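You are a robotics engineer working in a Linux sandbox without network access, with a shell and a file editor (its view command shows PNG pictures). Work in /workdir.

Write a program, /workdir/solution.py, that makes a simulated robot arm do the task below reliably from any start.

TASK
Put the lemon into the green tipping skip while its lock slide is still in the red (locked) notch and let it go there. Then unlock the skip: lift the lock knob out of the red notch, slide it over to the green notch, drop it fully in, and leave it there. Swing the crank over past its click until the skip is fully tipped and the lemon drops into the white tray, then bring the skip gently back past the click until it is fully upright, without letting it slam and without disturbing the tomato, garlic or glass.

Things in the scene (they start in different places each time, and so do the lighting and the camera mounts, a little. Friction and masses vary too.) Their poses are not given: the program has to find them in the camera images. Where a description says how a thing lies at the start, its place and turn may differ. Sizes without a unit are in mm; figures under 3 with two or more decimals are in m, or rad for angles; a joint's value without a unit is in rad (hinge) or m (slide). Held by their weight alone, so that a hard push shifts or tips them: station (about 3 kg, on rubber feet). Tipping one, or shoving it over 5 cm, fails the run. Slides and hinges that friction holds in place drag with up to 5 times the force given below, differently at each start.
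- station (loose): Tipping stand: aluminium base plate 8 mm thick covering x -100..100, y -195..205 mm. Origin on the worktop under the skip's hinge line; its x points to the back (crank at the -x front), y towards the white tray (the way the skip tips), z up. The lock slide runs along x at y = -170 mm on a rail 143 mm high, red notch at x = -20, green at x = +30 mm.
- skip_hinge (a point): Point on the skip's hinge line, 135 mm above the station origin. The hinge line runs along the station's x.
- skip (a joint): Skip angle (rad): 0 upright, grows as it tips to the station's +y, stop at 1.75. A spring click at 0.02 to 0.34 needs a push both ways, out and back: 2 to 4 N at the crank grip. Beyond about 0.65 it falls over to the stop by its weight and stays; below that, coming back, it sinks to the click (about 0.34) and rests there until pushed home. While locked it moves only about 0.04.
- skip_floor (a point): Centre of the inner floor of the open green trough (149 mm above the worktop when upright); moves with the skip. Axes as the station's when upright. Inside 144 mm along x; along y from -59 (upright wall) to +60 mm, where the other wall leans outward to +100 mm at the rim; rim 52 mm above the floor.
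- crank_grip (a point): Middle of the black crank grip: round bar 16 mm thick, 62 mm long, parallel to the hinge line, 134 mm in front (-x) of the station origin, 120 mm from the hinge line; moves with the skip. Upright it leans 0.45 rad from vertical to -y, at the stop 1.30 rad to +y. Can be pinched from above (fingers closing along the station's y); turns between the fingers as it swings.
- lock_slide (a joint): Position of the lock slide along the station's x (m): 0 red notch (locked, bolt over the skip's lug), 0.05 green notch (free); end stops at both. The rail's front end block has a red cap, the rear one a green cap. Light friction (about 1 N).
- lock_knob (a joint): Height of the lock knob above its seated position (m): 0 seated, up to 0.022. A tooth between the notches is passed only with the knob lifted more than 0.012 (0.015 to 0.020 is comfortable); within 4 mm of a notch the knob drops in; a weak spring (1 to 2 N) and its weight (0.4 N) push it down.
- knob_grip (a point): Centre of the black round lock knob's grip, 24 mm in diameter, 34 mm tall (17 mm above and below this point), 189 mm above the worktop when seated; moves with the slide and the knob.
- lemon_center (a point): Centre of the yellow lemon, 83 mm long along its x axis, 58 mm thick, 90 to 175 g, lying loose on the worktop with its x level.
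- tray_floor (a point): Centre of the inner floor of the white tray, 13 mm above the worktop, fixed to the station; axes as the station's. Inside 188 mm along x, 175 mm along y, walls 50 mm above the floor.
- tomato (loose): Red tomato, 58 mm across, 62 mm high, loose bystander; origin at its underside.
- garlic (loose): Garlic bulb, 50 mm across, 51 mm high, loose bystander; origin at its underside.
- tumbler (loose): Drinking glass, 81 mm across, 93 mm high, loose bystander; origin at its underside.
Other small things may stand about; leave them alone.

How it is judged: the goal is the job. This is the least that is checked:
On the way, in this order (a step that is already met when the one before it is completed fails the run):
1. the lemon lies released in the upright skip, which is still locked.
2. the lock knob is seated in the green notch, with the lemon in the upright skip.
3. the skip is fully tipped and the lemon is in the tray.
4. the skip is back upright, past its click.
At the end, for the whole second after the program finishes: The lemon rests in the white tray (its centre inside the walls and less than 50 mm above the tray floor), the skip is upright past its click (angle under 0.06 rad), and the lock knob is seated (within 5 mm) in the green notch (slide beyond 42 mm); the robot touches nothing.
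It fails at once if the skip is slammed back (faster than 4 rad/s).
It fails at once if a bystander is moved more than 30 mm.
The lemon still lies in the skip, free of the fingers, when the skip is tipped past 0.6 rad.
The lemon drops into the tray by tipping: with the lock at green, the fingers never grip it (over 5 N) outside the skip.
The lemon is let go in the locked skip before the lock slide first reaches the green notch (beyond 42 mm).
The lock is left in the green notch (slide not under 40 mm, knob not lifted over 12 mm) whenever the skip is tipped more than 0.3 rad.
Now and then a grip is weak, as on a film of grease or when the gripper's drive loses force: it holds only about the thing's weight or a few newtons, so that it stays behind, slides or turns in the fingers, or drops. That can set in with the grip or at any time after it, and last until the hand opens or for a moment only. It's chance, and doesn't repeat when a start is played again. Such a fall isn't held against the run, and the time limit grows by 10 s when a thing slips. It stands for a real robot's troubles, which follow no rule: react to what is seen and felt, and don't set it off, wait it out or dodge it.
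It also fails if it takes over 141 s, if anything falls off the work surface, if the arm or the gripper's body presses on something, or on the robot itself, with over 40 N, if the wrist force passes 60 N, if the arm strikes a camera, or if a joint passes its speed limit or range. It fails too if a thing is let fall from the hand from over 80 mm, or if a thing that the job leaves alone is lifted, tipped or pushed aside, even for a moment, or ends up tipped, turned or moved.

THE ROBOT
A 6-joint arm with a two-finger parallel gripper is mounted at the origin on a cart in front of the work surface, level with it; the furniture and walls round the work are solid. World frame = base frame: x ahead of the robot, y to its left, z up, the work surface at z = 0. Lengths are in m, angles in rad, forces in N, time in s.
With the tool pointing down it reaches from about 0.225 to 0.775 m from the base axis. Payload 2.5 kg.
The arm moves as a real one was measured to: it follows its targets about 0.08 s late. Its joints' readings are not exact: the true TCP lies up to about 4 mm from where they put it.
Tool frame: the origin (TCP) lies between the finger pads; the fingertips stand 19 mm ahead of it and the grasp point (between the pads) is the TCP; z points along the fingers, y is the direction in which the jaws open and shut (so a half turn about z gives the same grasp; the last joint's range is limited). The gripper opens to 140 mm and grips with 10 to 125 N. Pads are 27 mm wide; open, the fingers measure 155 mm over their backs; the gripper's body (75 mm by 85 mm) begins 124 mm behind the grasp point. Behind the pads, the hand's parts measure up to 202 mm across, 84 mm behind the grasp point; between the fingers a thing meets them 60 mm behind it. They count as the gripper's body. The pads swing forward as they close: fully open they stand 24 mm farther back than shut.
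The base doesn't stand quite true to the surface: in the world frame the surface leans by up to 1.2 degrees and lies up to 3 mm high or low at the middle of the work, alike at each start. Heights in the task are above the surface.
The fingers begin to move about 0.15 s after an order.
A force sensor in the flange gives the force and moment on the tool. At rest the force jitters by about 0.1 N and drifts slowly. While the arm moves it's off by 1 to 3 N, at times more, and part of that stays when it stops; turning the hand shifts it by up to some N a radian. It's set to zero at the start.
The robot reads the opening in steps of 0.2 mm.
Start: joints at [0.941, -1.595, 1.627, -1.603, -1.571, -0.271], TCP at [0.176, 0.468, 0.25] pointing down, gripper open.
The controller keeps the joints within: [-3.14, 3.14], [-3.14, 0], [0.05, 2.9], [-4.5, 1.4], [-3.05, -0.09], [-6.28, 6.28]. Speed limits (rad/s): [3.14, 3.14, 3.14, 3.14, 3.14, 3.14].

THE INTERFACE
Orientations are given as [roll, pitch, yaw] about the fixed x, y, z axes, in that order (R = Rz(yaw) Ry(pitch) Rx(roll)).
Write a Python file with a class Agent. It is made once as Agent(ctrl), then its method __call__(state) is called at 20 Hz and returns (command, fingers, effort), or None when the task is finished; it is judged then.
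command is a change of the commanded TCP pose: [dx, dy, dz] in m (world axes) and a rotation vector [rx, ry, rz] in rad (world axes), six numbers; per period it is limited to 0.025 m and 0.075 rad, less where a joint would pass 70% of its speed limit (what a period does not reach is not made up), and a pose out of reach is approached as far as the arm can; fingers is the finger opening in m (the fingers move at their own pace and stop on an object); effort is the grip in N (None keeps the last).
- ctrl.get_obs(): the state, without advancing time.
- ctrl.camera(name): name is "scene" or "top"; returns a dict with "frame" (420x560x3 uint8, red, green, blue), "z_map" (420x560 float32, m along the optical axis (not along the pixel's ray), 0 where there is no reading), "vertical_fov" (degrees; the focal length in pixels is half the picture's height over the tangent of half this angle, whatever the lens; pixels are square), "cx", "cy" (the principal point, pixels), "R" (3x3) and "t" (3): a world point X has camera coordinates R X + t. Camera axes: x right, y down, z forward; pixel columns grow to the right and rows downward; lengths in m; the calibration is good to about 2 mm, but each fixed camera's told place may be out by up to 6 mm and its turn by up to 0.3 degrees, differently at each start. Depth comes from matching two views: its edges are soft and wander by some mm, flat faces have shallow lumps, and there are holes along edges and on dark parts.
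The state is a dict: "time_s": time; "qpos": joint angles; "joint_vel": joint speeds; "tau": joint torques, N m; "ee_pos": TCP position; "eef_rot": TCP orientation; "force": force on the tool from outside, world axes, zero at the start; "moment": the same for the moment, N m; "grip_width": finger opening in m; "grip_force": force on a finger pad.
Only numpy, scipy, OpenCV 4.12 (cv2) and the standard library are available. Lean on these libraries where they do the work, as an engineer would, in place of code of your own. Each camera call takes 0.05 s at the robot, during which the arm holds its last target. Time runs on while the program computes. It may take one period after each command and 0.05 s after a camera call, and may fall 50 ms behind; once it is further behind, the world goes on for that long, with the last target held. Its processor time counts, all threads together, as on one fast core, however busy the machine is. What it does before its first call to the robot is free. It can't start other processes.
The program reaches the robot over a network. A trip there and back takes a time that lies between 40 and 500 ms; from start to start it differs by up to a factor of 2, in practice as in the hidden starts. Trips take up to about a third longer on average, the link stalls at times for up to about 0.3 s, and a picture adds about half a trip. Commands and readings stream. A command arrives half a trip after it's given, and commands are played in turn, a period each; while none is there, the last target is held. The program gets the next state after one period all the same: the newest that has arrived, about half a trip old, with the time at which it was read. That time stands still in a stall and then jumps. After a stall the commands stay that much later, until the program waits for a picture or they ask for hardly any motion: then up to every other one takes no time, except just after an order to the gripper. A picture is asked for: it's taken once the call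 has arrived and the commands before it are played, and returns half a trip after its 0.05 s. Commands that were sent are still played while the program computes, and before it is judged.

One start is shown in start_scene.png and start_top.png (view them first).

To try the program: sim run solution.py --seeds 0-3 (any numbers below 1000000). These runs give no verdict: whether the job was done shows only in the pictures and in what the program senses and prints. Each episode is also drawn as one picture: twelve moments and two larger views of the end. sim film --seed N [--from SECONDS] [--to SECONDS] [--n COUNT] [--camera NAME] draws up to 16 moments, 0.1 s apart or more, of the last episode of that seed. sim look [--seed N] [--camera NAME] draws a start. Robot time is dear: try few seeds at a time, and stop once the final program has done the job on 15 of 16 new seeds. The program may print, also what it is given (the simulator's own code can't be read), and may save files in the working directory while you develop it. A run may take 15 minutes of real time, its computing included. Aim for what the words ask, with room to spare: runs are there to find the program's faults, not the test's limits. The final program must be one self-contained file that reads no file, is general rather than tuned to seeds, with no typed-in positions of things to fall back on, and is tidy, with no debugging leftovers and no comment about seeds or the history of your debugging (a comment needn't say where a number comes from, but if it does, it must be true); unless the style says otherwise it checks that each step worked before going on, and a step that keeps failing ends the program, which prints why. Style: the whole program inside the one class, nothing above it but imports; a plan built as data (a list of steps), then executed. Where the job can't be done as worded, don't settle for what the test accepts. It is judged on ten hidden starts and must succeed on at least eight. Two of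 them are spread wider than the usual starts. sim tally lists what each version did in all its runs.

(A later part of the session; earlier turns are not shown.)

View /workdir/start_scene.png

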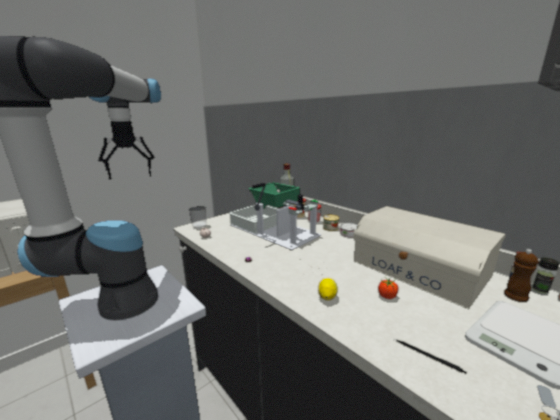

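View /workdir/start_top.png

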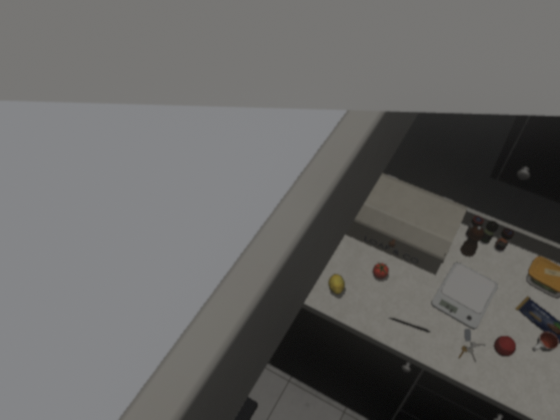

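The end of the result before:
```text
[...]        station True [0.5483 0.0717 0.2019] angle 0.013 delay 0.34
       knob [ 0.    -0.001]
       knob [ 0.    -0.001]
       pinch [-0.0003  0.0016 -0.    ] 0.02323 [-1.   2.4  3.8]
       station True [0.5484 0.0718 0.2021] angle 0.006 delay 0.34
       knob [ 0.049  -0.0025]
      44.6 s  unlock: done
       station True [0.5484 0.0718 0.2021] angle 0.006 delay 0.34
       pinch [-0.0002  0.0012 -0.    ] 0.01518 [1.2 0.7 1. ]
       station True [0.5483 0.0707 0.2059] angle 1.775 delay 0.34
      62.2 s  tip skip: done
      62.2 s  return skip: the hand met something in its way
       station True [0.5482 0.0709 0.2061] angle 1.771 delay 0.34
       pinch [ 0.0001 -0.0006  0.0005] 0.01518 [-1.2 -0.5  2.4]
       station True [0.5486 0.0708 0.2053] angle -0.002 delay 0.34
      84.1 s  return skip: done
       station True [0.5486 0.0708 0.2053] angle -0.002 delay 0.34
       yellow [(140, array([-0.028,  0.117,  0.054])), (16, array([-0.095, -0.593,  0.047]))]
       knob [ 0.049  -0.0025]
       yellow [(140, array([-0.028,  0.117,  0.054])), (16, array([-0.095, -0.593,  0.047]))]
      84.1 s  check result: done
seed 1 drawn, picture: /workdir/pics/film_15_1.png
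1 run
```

```bash
cd /workdir; cat > pl.py <<'E'
import pickle,sys,numpy as np
log,pics=pickle.load(open(f'log/r{sys.argv[1]}.pkl','rb'))
a,b,n=float(sys.argv[2]),float(sys.argv[3]),int(sys.argv[4])
np.set_printoptions(suppress=True)
for st,p,w,e,h,f0,ang in log[::n]:
    if a<=st['time_s']<=b: print('%.2f'%st['time_s'],(st['ee_pos']*1e3).round(1),((p-st['ee_pos'])*1e3).round(1),'w %.3f %.4f gf %.1f'%(w,st['grip_width'],st['grip_force']),(st['force']-f0).round(1),h,'%.2f'%ang)
E
python3 pl.py 1 30 43 5; python3 pl.py 1 48 82 6; sed -i 's/\.40,-\.05/.42,-.15/; s/\.4,-\.05/.42,-.15/' touch.py; sim run touch.py --seeds 0-1
```

View /workdir/pics/film_15_1.png

```text
30.18 [ 560.  -100.   194.5] [-0.  0. -0.] w 0.000 0.0499 gf 0.0 [-0.1  0.1 -0.2] None 0.00
30.40 [ 560.  -100.   194.5] [-0.  0. -0.] w 0.000 0.0499 gf 0.0 [ 0.3  0.2 -0.1] None 0.00
30.68 [ 560.  -100.   194.5] [-0.  0. -0.] w 0.000 0.0499 gf 0.0 [0.3 0.3 0. ] None 0.00
30.93 [559.9 -98.9 194.7] [ 0.  -1.1 -0.2] w 0.000 0.0232 gf 11.9 [-2.3  8.8  5.7] None 0.00
31.18 [559.9 -98.9 194.7] [-0.  -0.8 -0.2] w 0.000 0.0232 gf 11.9 [-2.3  8.7  5.6] None 0.00
31.43 [559.9 -98.9 194.7] [-0.  -0.8 -0.2] w 0.000 0.0232 gf 11.9 [-2.3  8.7  5.7] None 0.00
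31.68 [559.9 -98.7 194.7] [-0.  -0.9 -0.3] w 0.000 0.0232 gf 11.8 [-2.   7.8  5.1] None 0.00
31.93 [559.9 -98.7 194.7] [-0.  -0.9 -0.3] w 0.000 0.0232 gf 11.8 [-1.9  7.4  5.1] None 0.00
32.17 [559.9 -98.7 194.7] [-0.1 -0.6 -0.3] w 0.000 0.0232 gf 11.8 [-2.1  7.6  5. ] None 0.00
32.42 [559.9 -98.6 194.7] [-0.1 -0.6 -0.3] w 0.000 0.0232 gf 11.8 [-2.   7.2  4.9] None 0.00
32.67 [559.8 -98.5 194.8] [-0.  -0.7 -0.3] w 0.000 0.0232 gf 11.7 [-2.   5.9  4.4] None 0.00
32.92 [559.8 -98.5 194.8] [-0.1 -0.5 -0.3] w 0.000 0.0232 gf 11.7 [-1.6  5.7  4.9] None 0.00
33.17 [559.8 -98.5 194.8] [-0.1 -0.3 -0.3] w 0.000 0.0232 gf 11.7 [-1.8  5.7  4.8] None 0.00
33.43 [559.8 -98.4 194.8] [-0.1 -0.4 -0.3] w 0.000 0.0232 gf 11.7 [-1.6  4.7  4.5] None 0.00
33.68 [559.8 -98.4 194.8] [-0.1 -0.5 -0.3] w 0.000 0.0232 gf 11.7 [-1.3  3.9  4.2] None 0.00
33.93 [559.8 -98.4 194.8] [-0.2 -0.1 -0.3] w 0.000 0.0232 gf 11.7 [-1.4  4.2  4.3] None 0.00
34.17 [559.8 -98.3 194.8] [-0.2 -0.1 -0.3] w 0.000 0.0232 gf 11.7 [-1.5  3.9  4. ] None 0.00
34.43 [559.8 -98.2 194.8] [-0.1 -0.3 -0.3] w 0.000 0.0232 gf 11.7 [-0.9  2.5  3.8] None 0.00
34.68 [559.7 -98.2 194.8] [-0.1 -0.3  0.3] w 0.000 0.0232 gf 11.7 [-1.   2.5  3.7] knob 0.00
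34.92 [559.8 -98.2 194.8] [-0.1 -0.2  4.2] w 0.000 0.0232 gf 11.7 [-1.   2.4  3.9] knob 0.00
35.17 [559.6 -98.1 195.2] [-0.  -0.2  8.8] w 0.000 0.0232 gf 11.4 [ 0.6  1.9 -1.6] knob 0.00
35.42 [559.6 -98.1 198.9] [-0.  -0.2 10. ] w 0.000 0.0232 gf 11.4 [ 0.9  2.1 -1.7] knob 0.00
35.68 [559.6 -98.1 204.1] [-0.  -0.2  7.3] w 0.000 0.0232 gf 11.3 [ 0.9  2.  -1.9] knob 0.00
35.92 [559.6 -98.  208.7] [ 0.7 -0.1  2.8] w 0.000 0.0232 gf 11.3 [ 0.6  2.  -1.9] knob 0.00
36.18 [559.6 -98.  211.3] [3.2 0.4 0.2] w 0.000 0.0232 gf 11.3 [ 0.5  2.2 -1.9] knob 0.00
36.43 [560.1 -98.  211.2] [5.6 0.9 0.3] w 0.000 0.0232 gf 11.3 [-2.   1.1 -2.5] knob 0.00
36.68 [562.7 -97.4 211.2] [5.  0.8 0.3] w 0.000 0.0232 gf 11.3 [-1.9  1.  -2.1] knob 0.00
36.93 [565.6 -96.9 211.2] [2.2 0.2 0.3] w 0.000 0.0232 gf 11.3 [-1.8  1.1 -2. ] knob 0.00
37.17 [567.3 -96.5 211.2] [ 0.5 -0.1  0.3] w 0.000 0.0232 gf 11.3 [-1.5  1.  -2.2] knob 0.00
37.43 [567.5 -96.5 211.2] [1.3 0.  0.3] w 0.000 0.0232 gf 11.3 [-1.9  0.9 -2.3] knob 0.00
37.67 [567.5 -96.5 211.2] [5.1 0.8 0.3] w 0.000 0.0232 gf 11.3 [-1.6  1.  -2.4] knob 0.00
37.92 [568.6 -96.3 211.2] [8.4 1.5 0.3] w 0.000 0.0232 gf 11.3 [-2.   1.4 -2.2] knob 0.00
38.18 [572.6 -95.5 211.3] [8.9 1.6 0.3] w 0.000 0.0232 gf 11.3 [-1.3  1.3 -2.6] knob 0.00
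38.42 [576.7 -94.6 211.3] [9.2 1.7 0.3] w 0.000 0.0232 gf 11.3 [-1.3  0.5 -2.4] knob 0.00
38.67 [581.3 -93.7 211.3] [9.  1.7 0.3] w 0.000 0.0232 gf 11.3 [-1.3  1.1 -2.2] knob 0.00
38.92 [585.7 -92.8 211.3] [9.  1.7 0.3] w 0.000 0.0232 gf 11.3 [-1.5  0.6 -2.4] knob 0.00
39.18 [590.2 -91.9 211.3] [8.9 1.7 0.3] w 0.000 0.0232 gf 11.3 [-1.6  1.1 -1.6] knob 0.00
39.42 [594.5 -91.1 211.3] [9.  1.7 0.3] w 0.000 0.0232 gf 11.3 [-2.1  0.5 -2.6] knob 0.00
39.68 [599.1 -90.2 211.3] [8.2 1.6 0.3] w 0.000 0.0232 gf 11.3 [-1.7  0.6 -2.1] knob 0.00
39.85 [602.  -89.6 211.3] [6.  1.2 0.3] w 0.000 0.0232 gf 11.3 [-2.3  0.4 -2.7] knob 0.00
40.18 [606.9 -88.6 211.3] [1.1 0.2 0.3] w 0.000 0.0232 gf 11.4 [-1.6  0.  -2.5] knob 0.00
40.43 [607.8 -88.4 211.3] [0.3 0.  0.2] w 0.000 0.0232 gf 11.4 [-1.8  0.2 -2.3] knob 0.00
40.67 [607.8 -88.4 211.4] [ 0.3  0.  -2.3] w 0.000 0.0232 gf 11.4 [-2.2  0.1 -2.1] knob 0.00
40.91 [607.8 -88.4 211.3] [ 0.3 -0.  -7.2] w 0.000 0.0232 gf 11.4 [-1.8  0.4 -1.9] knob 0.00
41.17 [607.8 -88.5 208.5] [ 0.3 -0.  -9.4] w 0.000 0.0232 gf 11.4 [-1.  -0.1 -2.1] knob 0.00
41.43 [607.8 -88.5 203.5] [ 0.3 -0.  -7.6] w 0.000 0.0232 gf 11.4 [-2.2  0.2 -1.3] knob 0.00
41.67 [607.9 -88.6 198.7] [ 0.3  0.  -3.1] w 0.000 0.0232 gf 11.4 [-1.7 -0.  -1.7] knob 0.00
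41.92 [607.9 -88.6 195.7] [ 0.3  0.1 -0.1] w 0.000 0.0232 gf 11.4 [-1.4 -0.5 -1.2] knob 0.00
42.17 [607.9 -88.6 195.4] [0.2 0.1 0.2] w 0.049 0.0232 gf 11.4 [-1.2 -0.2 -1.4] knob 0.00
42.42 [607.9 -88.6 195.4] [0.2 0.1 0.2] w 0.049 0.0232 gf 11.4 [-1.1 -0.  -1.4] knob 0.00
42.67 [608.1 -88.5 195.6] [0. 0. 0.] w 0.049 0.0393 gf 0.0 [0.1 0.2 0.2] knob 0.00
42.92 [608.2 -88.5 195.7] [-0.   0.   0.4] w 0.049 0.0492 gf 0.0 [ 0.2 -0.2  0.1] None 0.00
48.10 [424.3  -6.7 289.3] [ 0.  -0.1 -8.8] w 0.050 0.0499 gf 0.0 [-0.2  0.2  0.1] None 0.00
48.41 [424.4  -6.7 287.5] [  0.   -0.1 -21.9] w 0.050 0.0499 gf 0.0 [0.2 0.  0.6] None 0.00
48.71 [424.4  -6.8 275.3] [  0.1  -0.2 -24.8] w 0.050 0.0499 gf 0.0 [-0.  -0.4 -0.1] None 0.00
49.02 [424.5  -6.9 259.9] [  0.1  -0.2 -22.8] w 0.050 0.0499 gf 0.0 [-0.1 -0.6  0. ] None 0.00
49.28 [424.5  -7.  246.6] [  0.   -0.1 -12.3] w 0.050 0.0499 gf 0.0 [-0.6  0.3 -0.3] None 0.00
49.61 [424.5  -7.1 235. ] [ 0.  -0.  -0.8] w 0.050 0.0499 gf 0.0 [-0.6  0.1 -0.2] None 0.00
49.91 [424.5  -7.1 234.3] [-0.  0. -0.] w 0.000 0.0499 gf 0.0 [-0.  -0.2  0.3] None 0.00
50.21 [424.5  -7.1 234.3] [-0.  0. -0.] w 0.000 0.0499 gf 0.0 [-0.2 -0.2  0.5] None 0.00
50.51 [424.5  -6.3 234.3] [-0.  -0.8 -0.1] w 0.000 0.0152 gf 13.9 [-1.   7.3  3.2] None 0.00
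50.82 [424.5  -6.3 234.3] [-0.1 -0.5 -0.1] w 0.000 0.0152 gf 13.9 [-0.8  7.   3.1] None 0.00
51.11 [424.5  -6.2 234.3] [-0.1 -0.5 -0.1] w 0.000 0.0152 gf 13.9 [-0.9  7.   3. ] None 0.00
51.42 [424.5  -6.1 234.3] [-0.1 -0.6 -0.1] w 0.000 0.0152 gf 13.9 [-0.   5.3  2.2] None 0.00
51.70 [424.5  -6.1 234.3] [-0.1 -0.2 -0.1] w 0.000 0.0152 gf 13.9 [-0.4  5.3  2.5] None 0.00
52.02 [424.5  -6.  234.3] [-0.1 -0.2 -0.1] w 0.000 0.0152 gf 13.8 [-0.2  4.6  2.2] None 0.00
52.31 [424.5  -6.  234.3] [-0.1 -0.3 -0.1] w 0.000 0.0152 gf 13.8 [0.4 2.9 1.7] None 0.00
52.60 [424.5  -5.9 234.3] [-0.2  0.1 -0.1] w 0.000 0.0152 gf 13.8 [0.5 3.  1.7] None 0.00
52.92 [424.5  -5.9 234.4] [-0.2 -0.  -0.1] w 0.000 0.0152 gf 13.7 [0.7 2.  1.1] None 0.00
53.21 [424.5  -5.8 234.4] [-0.2 -0.1 -0.1] w 0.000 0.0152 gf 13.7 [1.  0.9 1. ] crank 0.00
53.52 [424.5  -5.8 234.4] [-0.2 -0.1 -0.1] w 0.000 0.0152 gf 13.7 [0.9 0.6 0.9] crank 0.00
53.81 [424.5  -5.8 234.4] [-0.2 -0.1 -0.1] w 0.000 0.0149 gf 18.8 [0.7 0.8 1.5] crank 0.00
54.12 [424.5  -5.8 234.4] [-0.8  3.   1.3] w 0.000 0.0149 gf 18.8 [0.9 0.8 1.1] crank 0.03
54.41 [424.4  -5.5 234.5] [-2.2  9.8  4. ] w 0.000 0.0149 gf 18.6 [ 2.2 -1.1 -0.9] crank 0.09
54.72 [423.4  -0.7 236.8] [-2.7 12.3  4.2] w 0.000 0.0149 gf 18.5 [ 3.6 -4.8 -3.2] crank 0.16
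55.02 [422.    6.3 239.8] [-2.8 12.9  3.1] w 0.000 0.0149 gf 18.7 [ 2.6 -4.7  1.5] crank 0.23
55.30 [420.6  13.1 242.3] [-3.  13.7  2.1] w 0.000 0.0149 gf 19.1 [ 0.5 -6.   6.9] crank 0.29
55.62 [419.   21.3 244.1] [-3.  13.2  1.2] w 0.000 0.0149 gf 18.8 [ 1.5 -3.2  4.3] crank 0.36
55.90 [417.4  28.8 245.2] [-2.8 12.1  0.5] w 0.000 0.0149 gf 18.9 [ 1.2 -1.7  2.4] crank 0.41
56.21 [415.9  36.6 246. ] [-1.6  6.5 -0.3] w 0.000 0.0149 gf 19.0 [ 1.6 -3.3  4.5] crank 0.43
56.52 [415.   41.2 246.2] [-2.6 11.3 -0.7] w 0.000 0.0149 gf 18.8 [ 2.3 -3.3  3. ] crank 0.51
56.82 [414.1  45.3 246.2] [-4.2 18.7 -2.1] w 0.000 0.0149 gf 18.8 [ 2.5 -2.4  1.7] crank 0.61
57.11 [411.9  56.2 245.5] [-4.2 19.  -4. ] w 0.000 0.0149 gf 18.7 [ 2.7 -1.9  1.4] crank 0.71
57.41 [409.6  67.5 243.7] [-4.1 18.4 -5.8] w 0.000 0.0149 gf 18.8 [ 2.2 -1.5  2.2] crank 0.81
57.71 [407.4  78.7 240.7] [-4.  17.7 -7.7] w 0.000 0.0149 gf 18.9 [3.1 0.5 4.3] crank 0.91
58.01 [405.2  89.4 236.7] [-3.9 16.8 -9.4] w 0.000 0.0149 gf 18.8 [2.5 1.4 1.8] crank 1.01
58.31 [403.2  99.7 231.6] [ -3.7  15.8 -11.1] w 0.000 0.0149 gf 18.7 [4.  1.6 1.4] crank 1.10
58.61 [401.3 109.5 225.5] [ -3.6  14.6 -12.6] w 0.000 0.0149 gf 18.8 [4.6 1.8 3.9] crank 1.20
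58.90 [399.5 118.3 218.6] [ -3.4  13.6 -14.3] w 0.000 0.0149 gf 18.7 [4.8 3.2 2.9] crank 1.30
59.22 [397.8 127.1 210.2] [ -3.   11.7 -15.1] w 0.000 0.0149 gf 18.6 [5.3 2.7 2.4] crank 1.40
59.51 [396.3 134.4 201.6] [ -2.8  10.4 -16.5] w 0.000 0.0149 gf 18.7 [6.2 3.4 4.5] crank 1.50
59.81 [395.  141.  192.2] [ -2.5   8.8 -17.5] w 0.000 0.0149 gf 18.6 [5.7 4.1 2.8] crank 1.60
60.11 [393.9 146.7 182. ] [ -2.2   7.1 -18.4] w 0.000 0.0149 gf 18.5 [5.3 3.7 2.5] crank 1.70
60.42 [393.  151.5 171. ] [ -1.6   3.9 -13.2] w 0.000 0.0149 gf 18.5 [5.1 5.6 2.5] crank 1.75
60.72 [392.4 154.8 160.9] [-0.9  0.6 -3.1] w 0.000 0.0149 gf 18.4 [7.  4.8 3.1] crank 1.75
61.02 [392.5 155.2 159.6] [-1.   0.2 -1.7] w 0.000 0.0149 gf 20.0 [-4.4  6.4 24.6] crank 1.75
61.32 [392.4 155.2 159.6] [-1.   0.2 -1.7] w 0.000 0.0149 gf 20.0 [-4.4  6.2 24.3] crank 1.75
61.62 [392.5 155.2 159.6] [-1.   0.2 -1.8] w 0.000 0.0149 gf 20.0 [-4.2  5.8 24.6] crank 1.75
61.89 [392.5 155.2 159.6] [-1.   0.2 -1.8] w 0.000 0.0149 gf 20.0 [-4.1  5.9 24.4] crank 1.75
63.42 [392.4 155.2 159.6] [-1.1  0.5 -1.4] w 0.041 0.0149 gf 20.0 [-4.6  6.  24.1] None 1.75
63.73 [392.5 155.2 159.6] [-4.  14.7 15.5] w 0.041 0.0149 gf 20.0 [-4.3  5.9 24.2] None 1.75
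64.01 [390.6 158.7 161.8] [-7.4 36.  42.9] w 0.041 0.0407 gf 0.0 [-0.1  3.3  0.7] None 1.75
64.32 [386.5 179.3 186.3] [-8.4 40.3 48. ] w 0.041 0.0409 gf 0.0 [-1.1  3.6  2. ] None 1.75
64.62 [381.2 204.8 216.7] [-7.3 34.7 41.3] w 0.041 0.0409 gf 0.0 [0.  4.  1.3] None 1.75
64.91 [376.5 227.5 243.8] [-3.1 14.5 17.3] w 0.041 0.0409 gf 0.0 [-0.7  4.3  2.1] None 1.75
65.21 [373.6 241.6 260.5] [-0.2  0.4  0.6] w 0.041 0.0409 gf 0.0 [-0.2  4.3  1.8] None 1.75
66.72 [373.4 242.  261.1] [-0.   0.  11.8] w 0.050 0.0409 gf 0.0 [-0.7  4.2  1.3] None 1.75
67.01 [373.4 242.  261.4] [ 0.2 -0.9 31.7] w 0.050 0.0409 gf 0.0 [-0.7  4.3  1.7] None 1.75
67.33 [373.5 242.1 286.7] [  7.5 -39.8   6.7] w 0.050 0.0499 gf 0.0 [-0.9  3.7  1.4] None 1.75
67.63 [375.7 230.9 293.1] [  7.9 -42.   -3.6] w 0.050 0.0499 gf 0.0 [-1.9  5.7  0.9] None 1.75
67.92 [382.8 192.2 293.5] [  0.7  -3.3 -61.5] w 0.050 0.0499 gf 0.0 [-0.2  2.7  2.5] None 1.75
68.22 [383.7 189.  276.2] [ -0.2  -0.1 -76.5] w 0.050 0.0499 gf 0.0 [-0.2  3.3  3.4] None 1.75
68.51 [383.4 188.8 215.6] [  0.1   0.1 -16. ] w 0.050 0.0499 gf 0.0 [-0.3  4.3  0.9] None 1.75
68.83 [383.5 188.9 199.6] [ 0.  -0.1 -0.1] w 0.050 0.0499 gf 0.0 [0.2 0.  0.2] None 1.75
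69.13 [383.5 188.9 199.6] [ 1.2 -5.6 -6.7] w 0.050 0.0499 gf 0.0 [ 0.1 -0.1  0.2] None 1.75
69.43 [383.8 187.6 198.1] [  2.9 -13.9 -16.5] w 0.050 0.0499 gf 0.0 [-0.4 -0.   0.8] None 1.75
69.72 [385.4 180.  189. ] [  3.3 -15.8 -18.8] w 0.050 0.0499 gf 0.0 [0.6 0.6 0.5] None 1.75
70.02 [387.4 170.7 177.9] [  3.2 -15.  -17.9] w 0.050 0.0499 gf 0.0 [1.  0.7 0.2] None 1.75
70.32 [389.4 161.2 166.5] [ 1.5 -7.3 -8.7] w 0.050 0.0499 gf 0.0 [ 0.2  0.7 -0. ] None 1.75
70.63 [390.8 154.3 158.4] [ 0.1 -0.4 -0.5] w 0.050 0.0499 gf 0.0 [ 0.6  0.3 -0. ] None 1.75
70.92 [390.9 153.9 157.9] [-0. -0. -0.] w 0.000 0.0499 gf 0.0 [-0.1 -0.1 -0.3] None 1.75
71.23 [390.9 153.9 157.9] [-0. -0. -0.] w 0.000 0.0499 gf 0.0 [ 0.1  0.3 -0.3] None 1.75
71.53 [391.1 153.4 158.4] [-0.2  0.4 -0.5] w 0.000 0.0152 gf 12.9 [-2.3 -4.5  6.1] None 1.75
71.81 [391.1 153.4 158.4] [-0.1  0.2 -0.3] w 0.000 0.0152 gf 12.9 [-2.  -4.7  6.2] None 1.75
72.07 [391.1 153.4 158.4] [-0.1  0.1 -0.3] w 0.000 0.0152 gf 12.9 [-2.2 -4.7  6.2] None 1.75
72.43 [391.1 153.3 158.5] [-0.1  0.2 -0.4] w 0.000 0.0152 gf 12.8 [-1.7 -2.5  4. ] None 1.75
72.72 [391.1 153.3 158.5] [-0.1 -0.  -0.1] w 0.000 0.0152 gf 12.8 [-1.8 -2.5  4.5] None 1.75
73.03 [391.1 153.3 158.5] [-0.1 -0.  -0.1] w 0.000 0.0152 gf 12.8 [-1.6 -1.9  3.9] None 1.75
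73.33 [391.1 153.2 158.6] [-0.1  0.1 -0.2] w 0.000 0.0152 gf 12.8 [-1.2 -0.5  2.3] crank 1.75
73.62 [391.1 153.2 158.5] [-0.1  0.1 -0.2] w 0.000 0.0152 gf 12.8 [-1.5 -0.6  2.4] crank 1.75
73.92 [391.1 153.2 158.6] [-0.1  0.  -0.2] w 0.000 0.0149 gf 19.2 [-1.6 -0.5  2.6] crank 1.75
74.23 [391.1 153.3 158.6] [ 0.1 -0.6  2.1] w 0.000 0.0149 gf 19.2 [-1.5 -0.2  2.9] crank 1.73
74.53 [391.1 153.3 158.6] [ 0.8 -3.9 12.5] w 0.000 0.0149 gf 19.0 [-1.1 -0.2  0.7] crank 1.64
74.83 [391.3 151.7 164.1] [ 1.5 -7.4 18.4] w 0.000 0.0149 gf 18.7 [ 1.1  0.  -3.8] crank 1.53
75.13 [392.1 147.6 175.8] [ 2.  -9.3 17.4] w 0.000 0.0149 gf 18.8 [ 0.   2.4 -3.9] crank 1.43
75.43 [393.  142.4 186.8] [  2.5 -11.2  16.4] w 0.000 0.0149 gf 18.9 [-2.6  4.5 -1.5] crank 1.32
75.73 [394.2 136.4 196.8] [  3.1 -13.3  15.5] w 0.000 0.0149 gf 19.1 [-4.7  6.6  1.5] crank 1.22
76.03 [395.5 129.4 206.2] [  3.6 -15.3  14.4] w 0.000 0.0149 gf 19.3 [-9.   7.2  3.5] crank 1.11
76.33 [397.2 121.  215.1] [  4.  -16.8  12.7] w 0.000 0.0149 gf 19.3 [-8.   5.4  4.2] crank 1.01
76.61 [399.  112.1 222.6] [  4.3 -18.3  11.3] w 0.000 0.0149 gf 19.3 [-8.7  4.7  4.6] crank 0.90
76.93 [401.3 101.  230.1] [  4.4 -18.3   8.8] w 0.000 0.0149 gf 19.2 [-8.5  3.   3.9] crank 0.80
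77.21 [403.3  91.1 235.3] [  4.7 -20.    7.2] w 0.000 0.0149 gf 19.0 [-7.1  1.2  2.8] crank 0.69
77.53 [405.7  79.1 240.1] [  4.8 -19.9   4.9] w 0.000 0.0149 gf 19.1 [-9.3  0.4  4.5] crank 0.59
77.83 [408.1  67.4 243.4] [  4.9 -20.2   2.8] w 0.000 0.0149 gf 19.0 [-8.1 -0.7  1.7] crank 0.48
78.12 [410.7  55.2 245.4] [  3.4 -13.1   0.9] w 0.000 0.0149 gf 18.9 [-8.1 -1.9  1.1] crank 0.44
78.42 [413.   44.8 246.1] [ 1.6 -4.9  0.1] w 0.000 0.0149 gf 18.6 [-6.5 -2.3  0.4] crank 0.42
78.72 [413.6  42.1 246.2] [ 2.1 -7.4 -0.1] w 0.000 0.0149 gf 18.7 [-6.1 -2.2  0.9] crank 0.38
79.03 [414.4  38.2 246.1] [ 2.3 -8.8 -0.5] w 0.000 0.0149 gf 18.8 [-5.6 -2.6  1.1] crank 0.33
79.32 [415.5  33.2 245.8] [ 2.4 -9.  -0.9] w 0.000 0.0149 gf 18.6 [-4.5 -2.7 -0.2] crank 0.29
79.63 [416.6  27.8 245.2] [ 2.3 -8.9 -1.3] w 0.000 0.0149 gf 18.7 [-5.5 -1.2  1.5] crank 0.24
79.91 [417.7  22.9 244.5] [ 2.4 -9.1 -1.8] w 0.000 0.0149 gf 18.8 [-6.1 -1.7  2.1] crank 0.20
80.22 [418.8  17.6 243.4] [ 2.3 -8.9 -2.1] w 0.000 0.0149 gf 18.6 [-4.5 -1.7  0.1] crank 0.15
80.53 [420.   12.1 242.1] [ 2.2 -8.4 -2.5] w 0.000 0.0149 gf 18.4 [-3.3 -2.4 -1.7] crank 0.11
80.82 [421.    7.2 240.6] [ 2.2 -8.5 -2.9] w 0.000 0.0149 gf 18.4 [-3.9 -2.8 -1. ] crank 0.06
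81.12 [422.1   2.2 238.9] [ 2.1 -8.2 -3.2] w 0.000 0.0149 gf 18.4 [-2.5 -3.4 -1.1] crank 0.02
81.42 [423.1  -2.8 236.9] [ 1.4 -5.  -2.1] w 0.000 0.0149 gf 18.4 [-3.5 -2.8  0. ] crank 0.00
81.73 [423.9  -6.4 235.2] [ 0.6 -1.4 -0.5] w 0.000 0.0149 gf 19.3 [-9.3  5.1  9.8] crank 0.00
seed 0: ran (21.67 s, 0.17 s of it while the program computed)
  peaks (forces smoothed over 0.04 s; joint_speed as a share of its limit): {'wrist_N': 23.51, 'joint_speed': 0.26}
  printed:
    /workdir/log/r2.pkl
       station True [ 0.6483  0.0275 -0.2098] angle 0.006 delay 0.29
       lemon (array([ 0.5064, -0.2785,  0.0333]), np.float64(0.91)) None
       0.1 s  survey: done
       hand [ 0.0015 -0.0016  0.0045]
       5.6 s  locate hand: done
    0.029 [ 0. -0.  0.] [ 0.3 -0.1  0.3]
    0.026 [ 0. -0.  0.] [0.5 0.4 0.5]
    0.025 [ 0.     -0.      0.0001] [ 0.4  0.5 -0. ]
    0.024 [ 0. -0.  0.] [ 0.3  0.6 -0. ]
    0.023 [ 0.     -0.      0.0001] [0.8 0.4 0. ]
    0.022 [ 0.     -0.      0.0001] [0.9 0.4 0.1]
    0.021 [ 0.     -0.      0.0001] [0.7 0.2 0.2]
    0.02 [ 0.     -0.      0.0001] [0.5 0.1 0.1]
    0.019 [ 0.     -0.      0.0001] [0.4 0.5 0. ]
    0.018 [ 0.0001 -0.0001  0.0007] [-6.   4.6 16.3]
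      20.1 s  pick lemon: done
seed 1: ran (22.17 s, 0.15 s of it while the program computed)
  peaks (forces smoothed over 0.04 s; joint_speed as a share of its limit): {'wrist_N': 25.36, 'joint_speed': 0.26}
  printed:
    /workdir/log/r3.pkl
       station True [0.5482 0.0721 0.2025] angle -0.003 delay 0.34
       lemon (array([ 0.5572, -0.2522,  0.0268]), np.float64(3.23)) None
       0.1 s  survey: done
       hand [0.0022 0.0021 0.    ]
       5.8 s  locate hand: done
    0.029 [ 0. -0.  0.] [ 0.2 -0.   0. ]
    0.026 [ 0. -0.  0.] [ 0.2 -0.2 -0.2]
    0.025 [ 0.     -0.      0.0001] [ 0.2 -0.5 -0.1]
    0.024 [ 0. -0.  0.] [ 0.2 -0.3  0.1]
    0.023 [ 0. -0.  0.] [ 0.3 -0.  -0.2]
    0.022 [ 0. -0.  0.] [ 0.   0.2 -0.3]
    0.021 [ 0. -0.  0.] [ 0.2  0.  -0.3]
    0.02 [ 0.     -0.      0.0001] [-0.1  0.1 -0.2]
    0.019 [ 0.0001 -0.0001  0.0007] [-8.7  5.4 23.1]
      20.5 s  pick lemon: done
seed 0 drawn, picture: /workdir/pics/film_17_0.png
seed 1 drawn, picture: /workdir/pics/film_17_1.png
2 run
```

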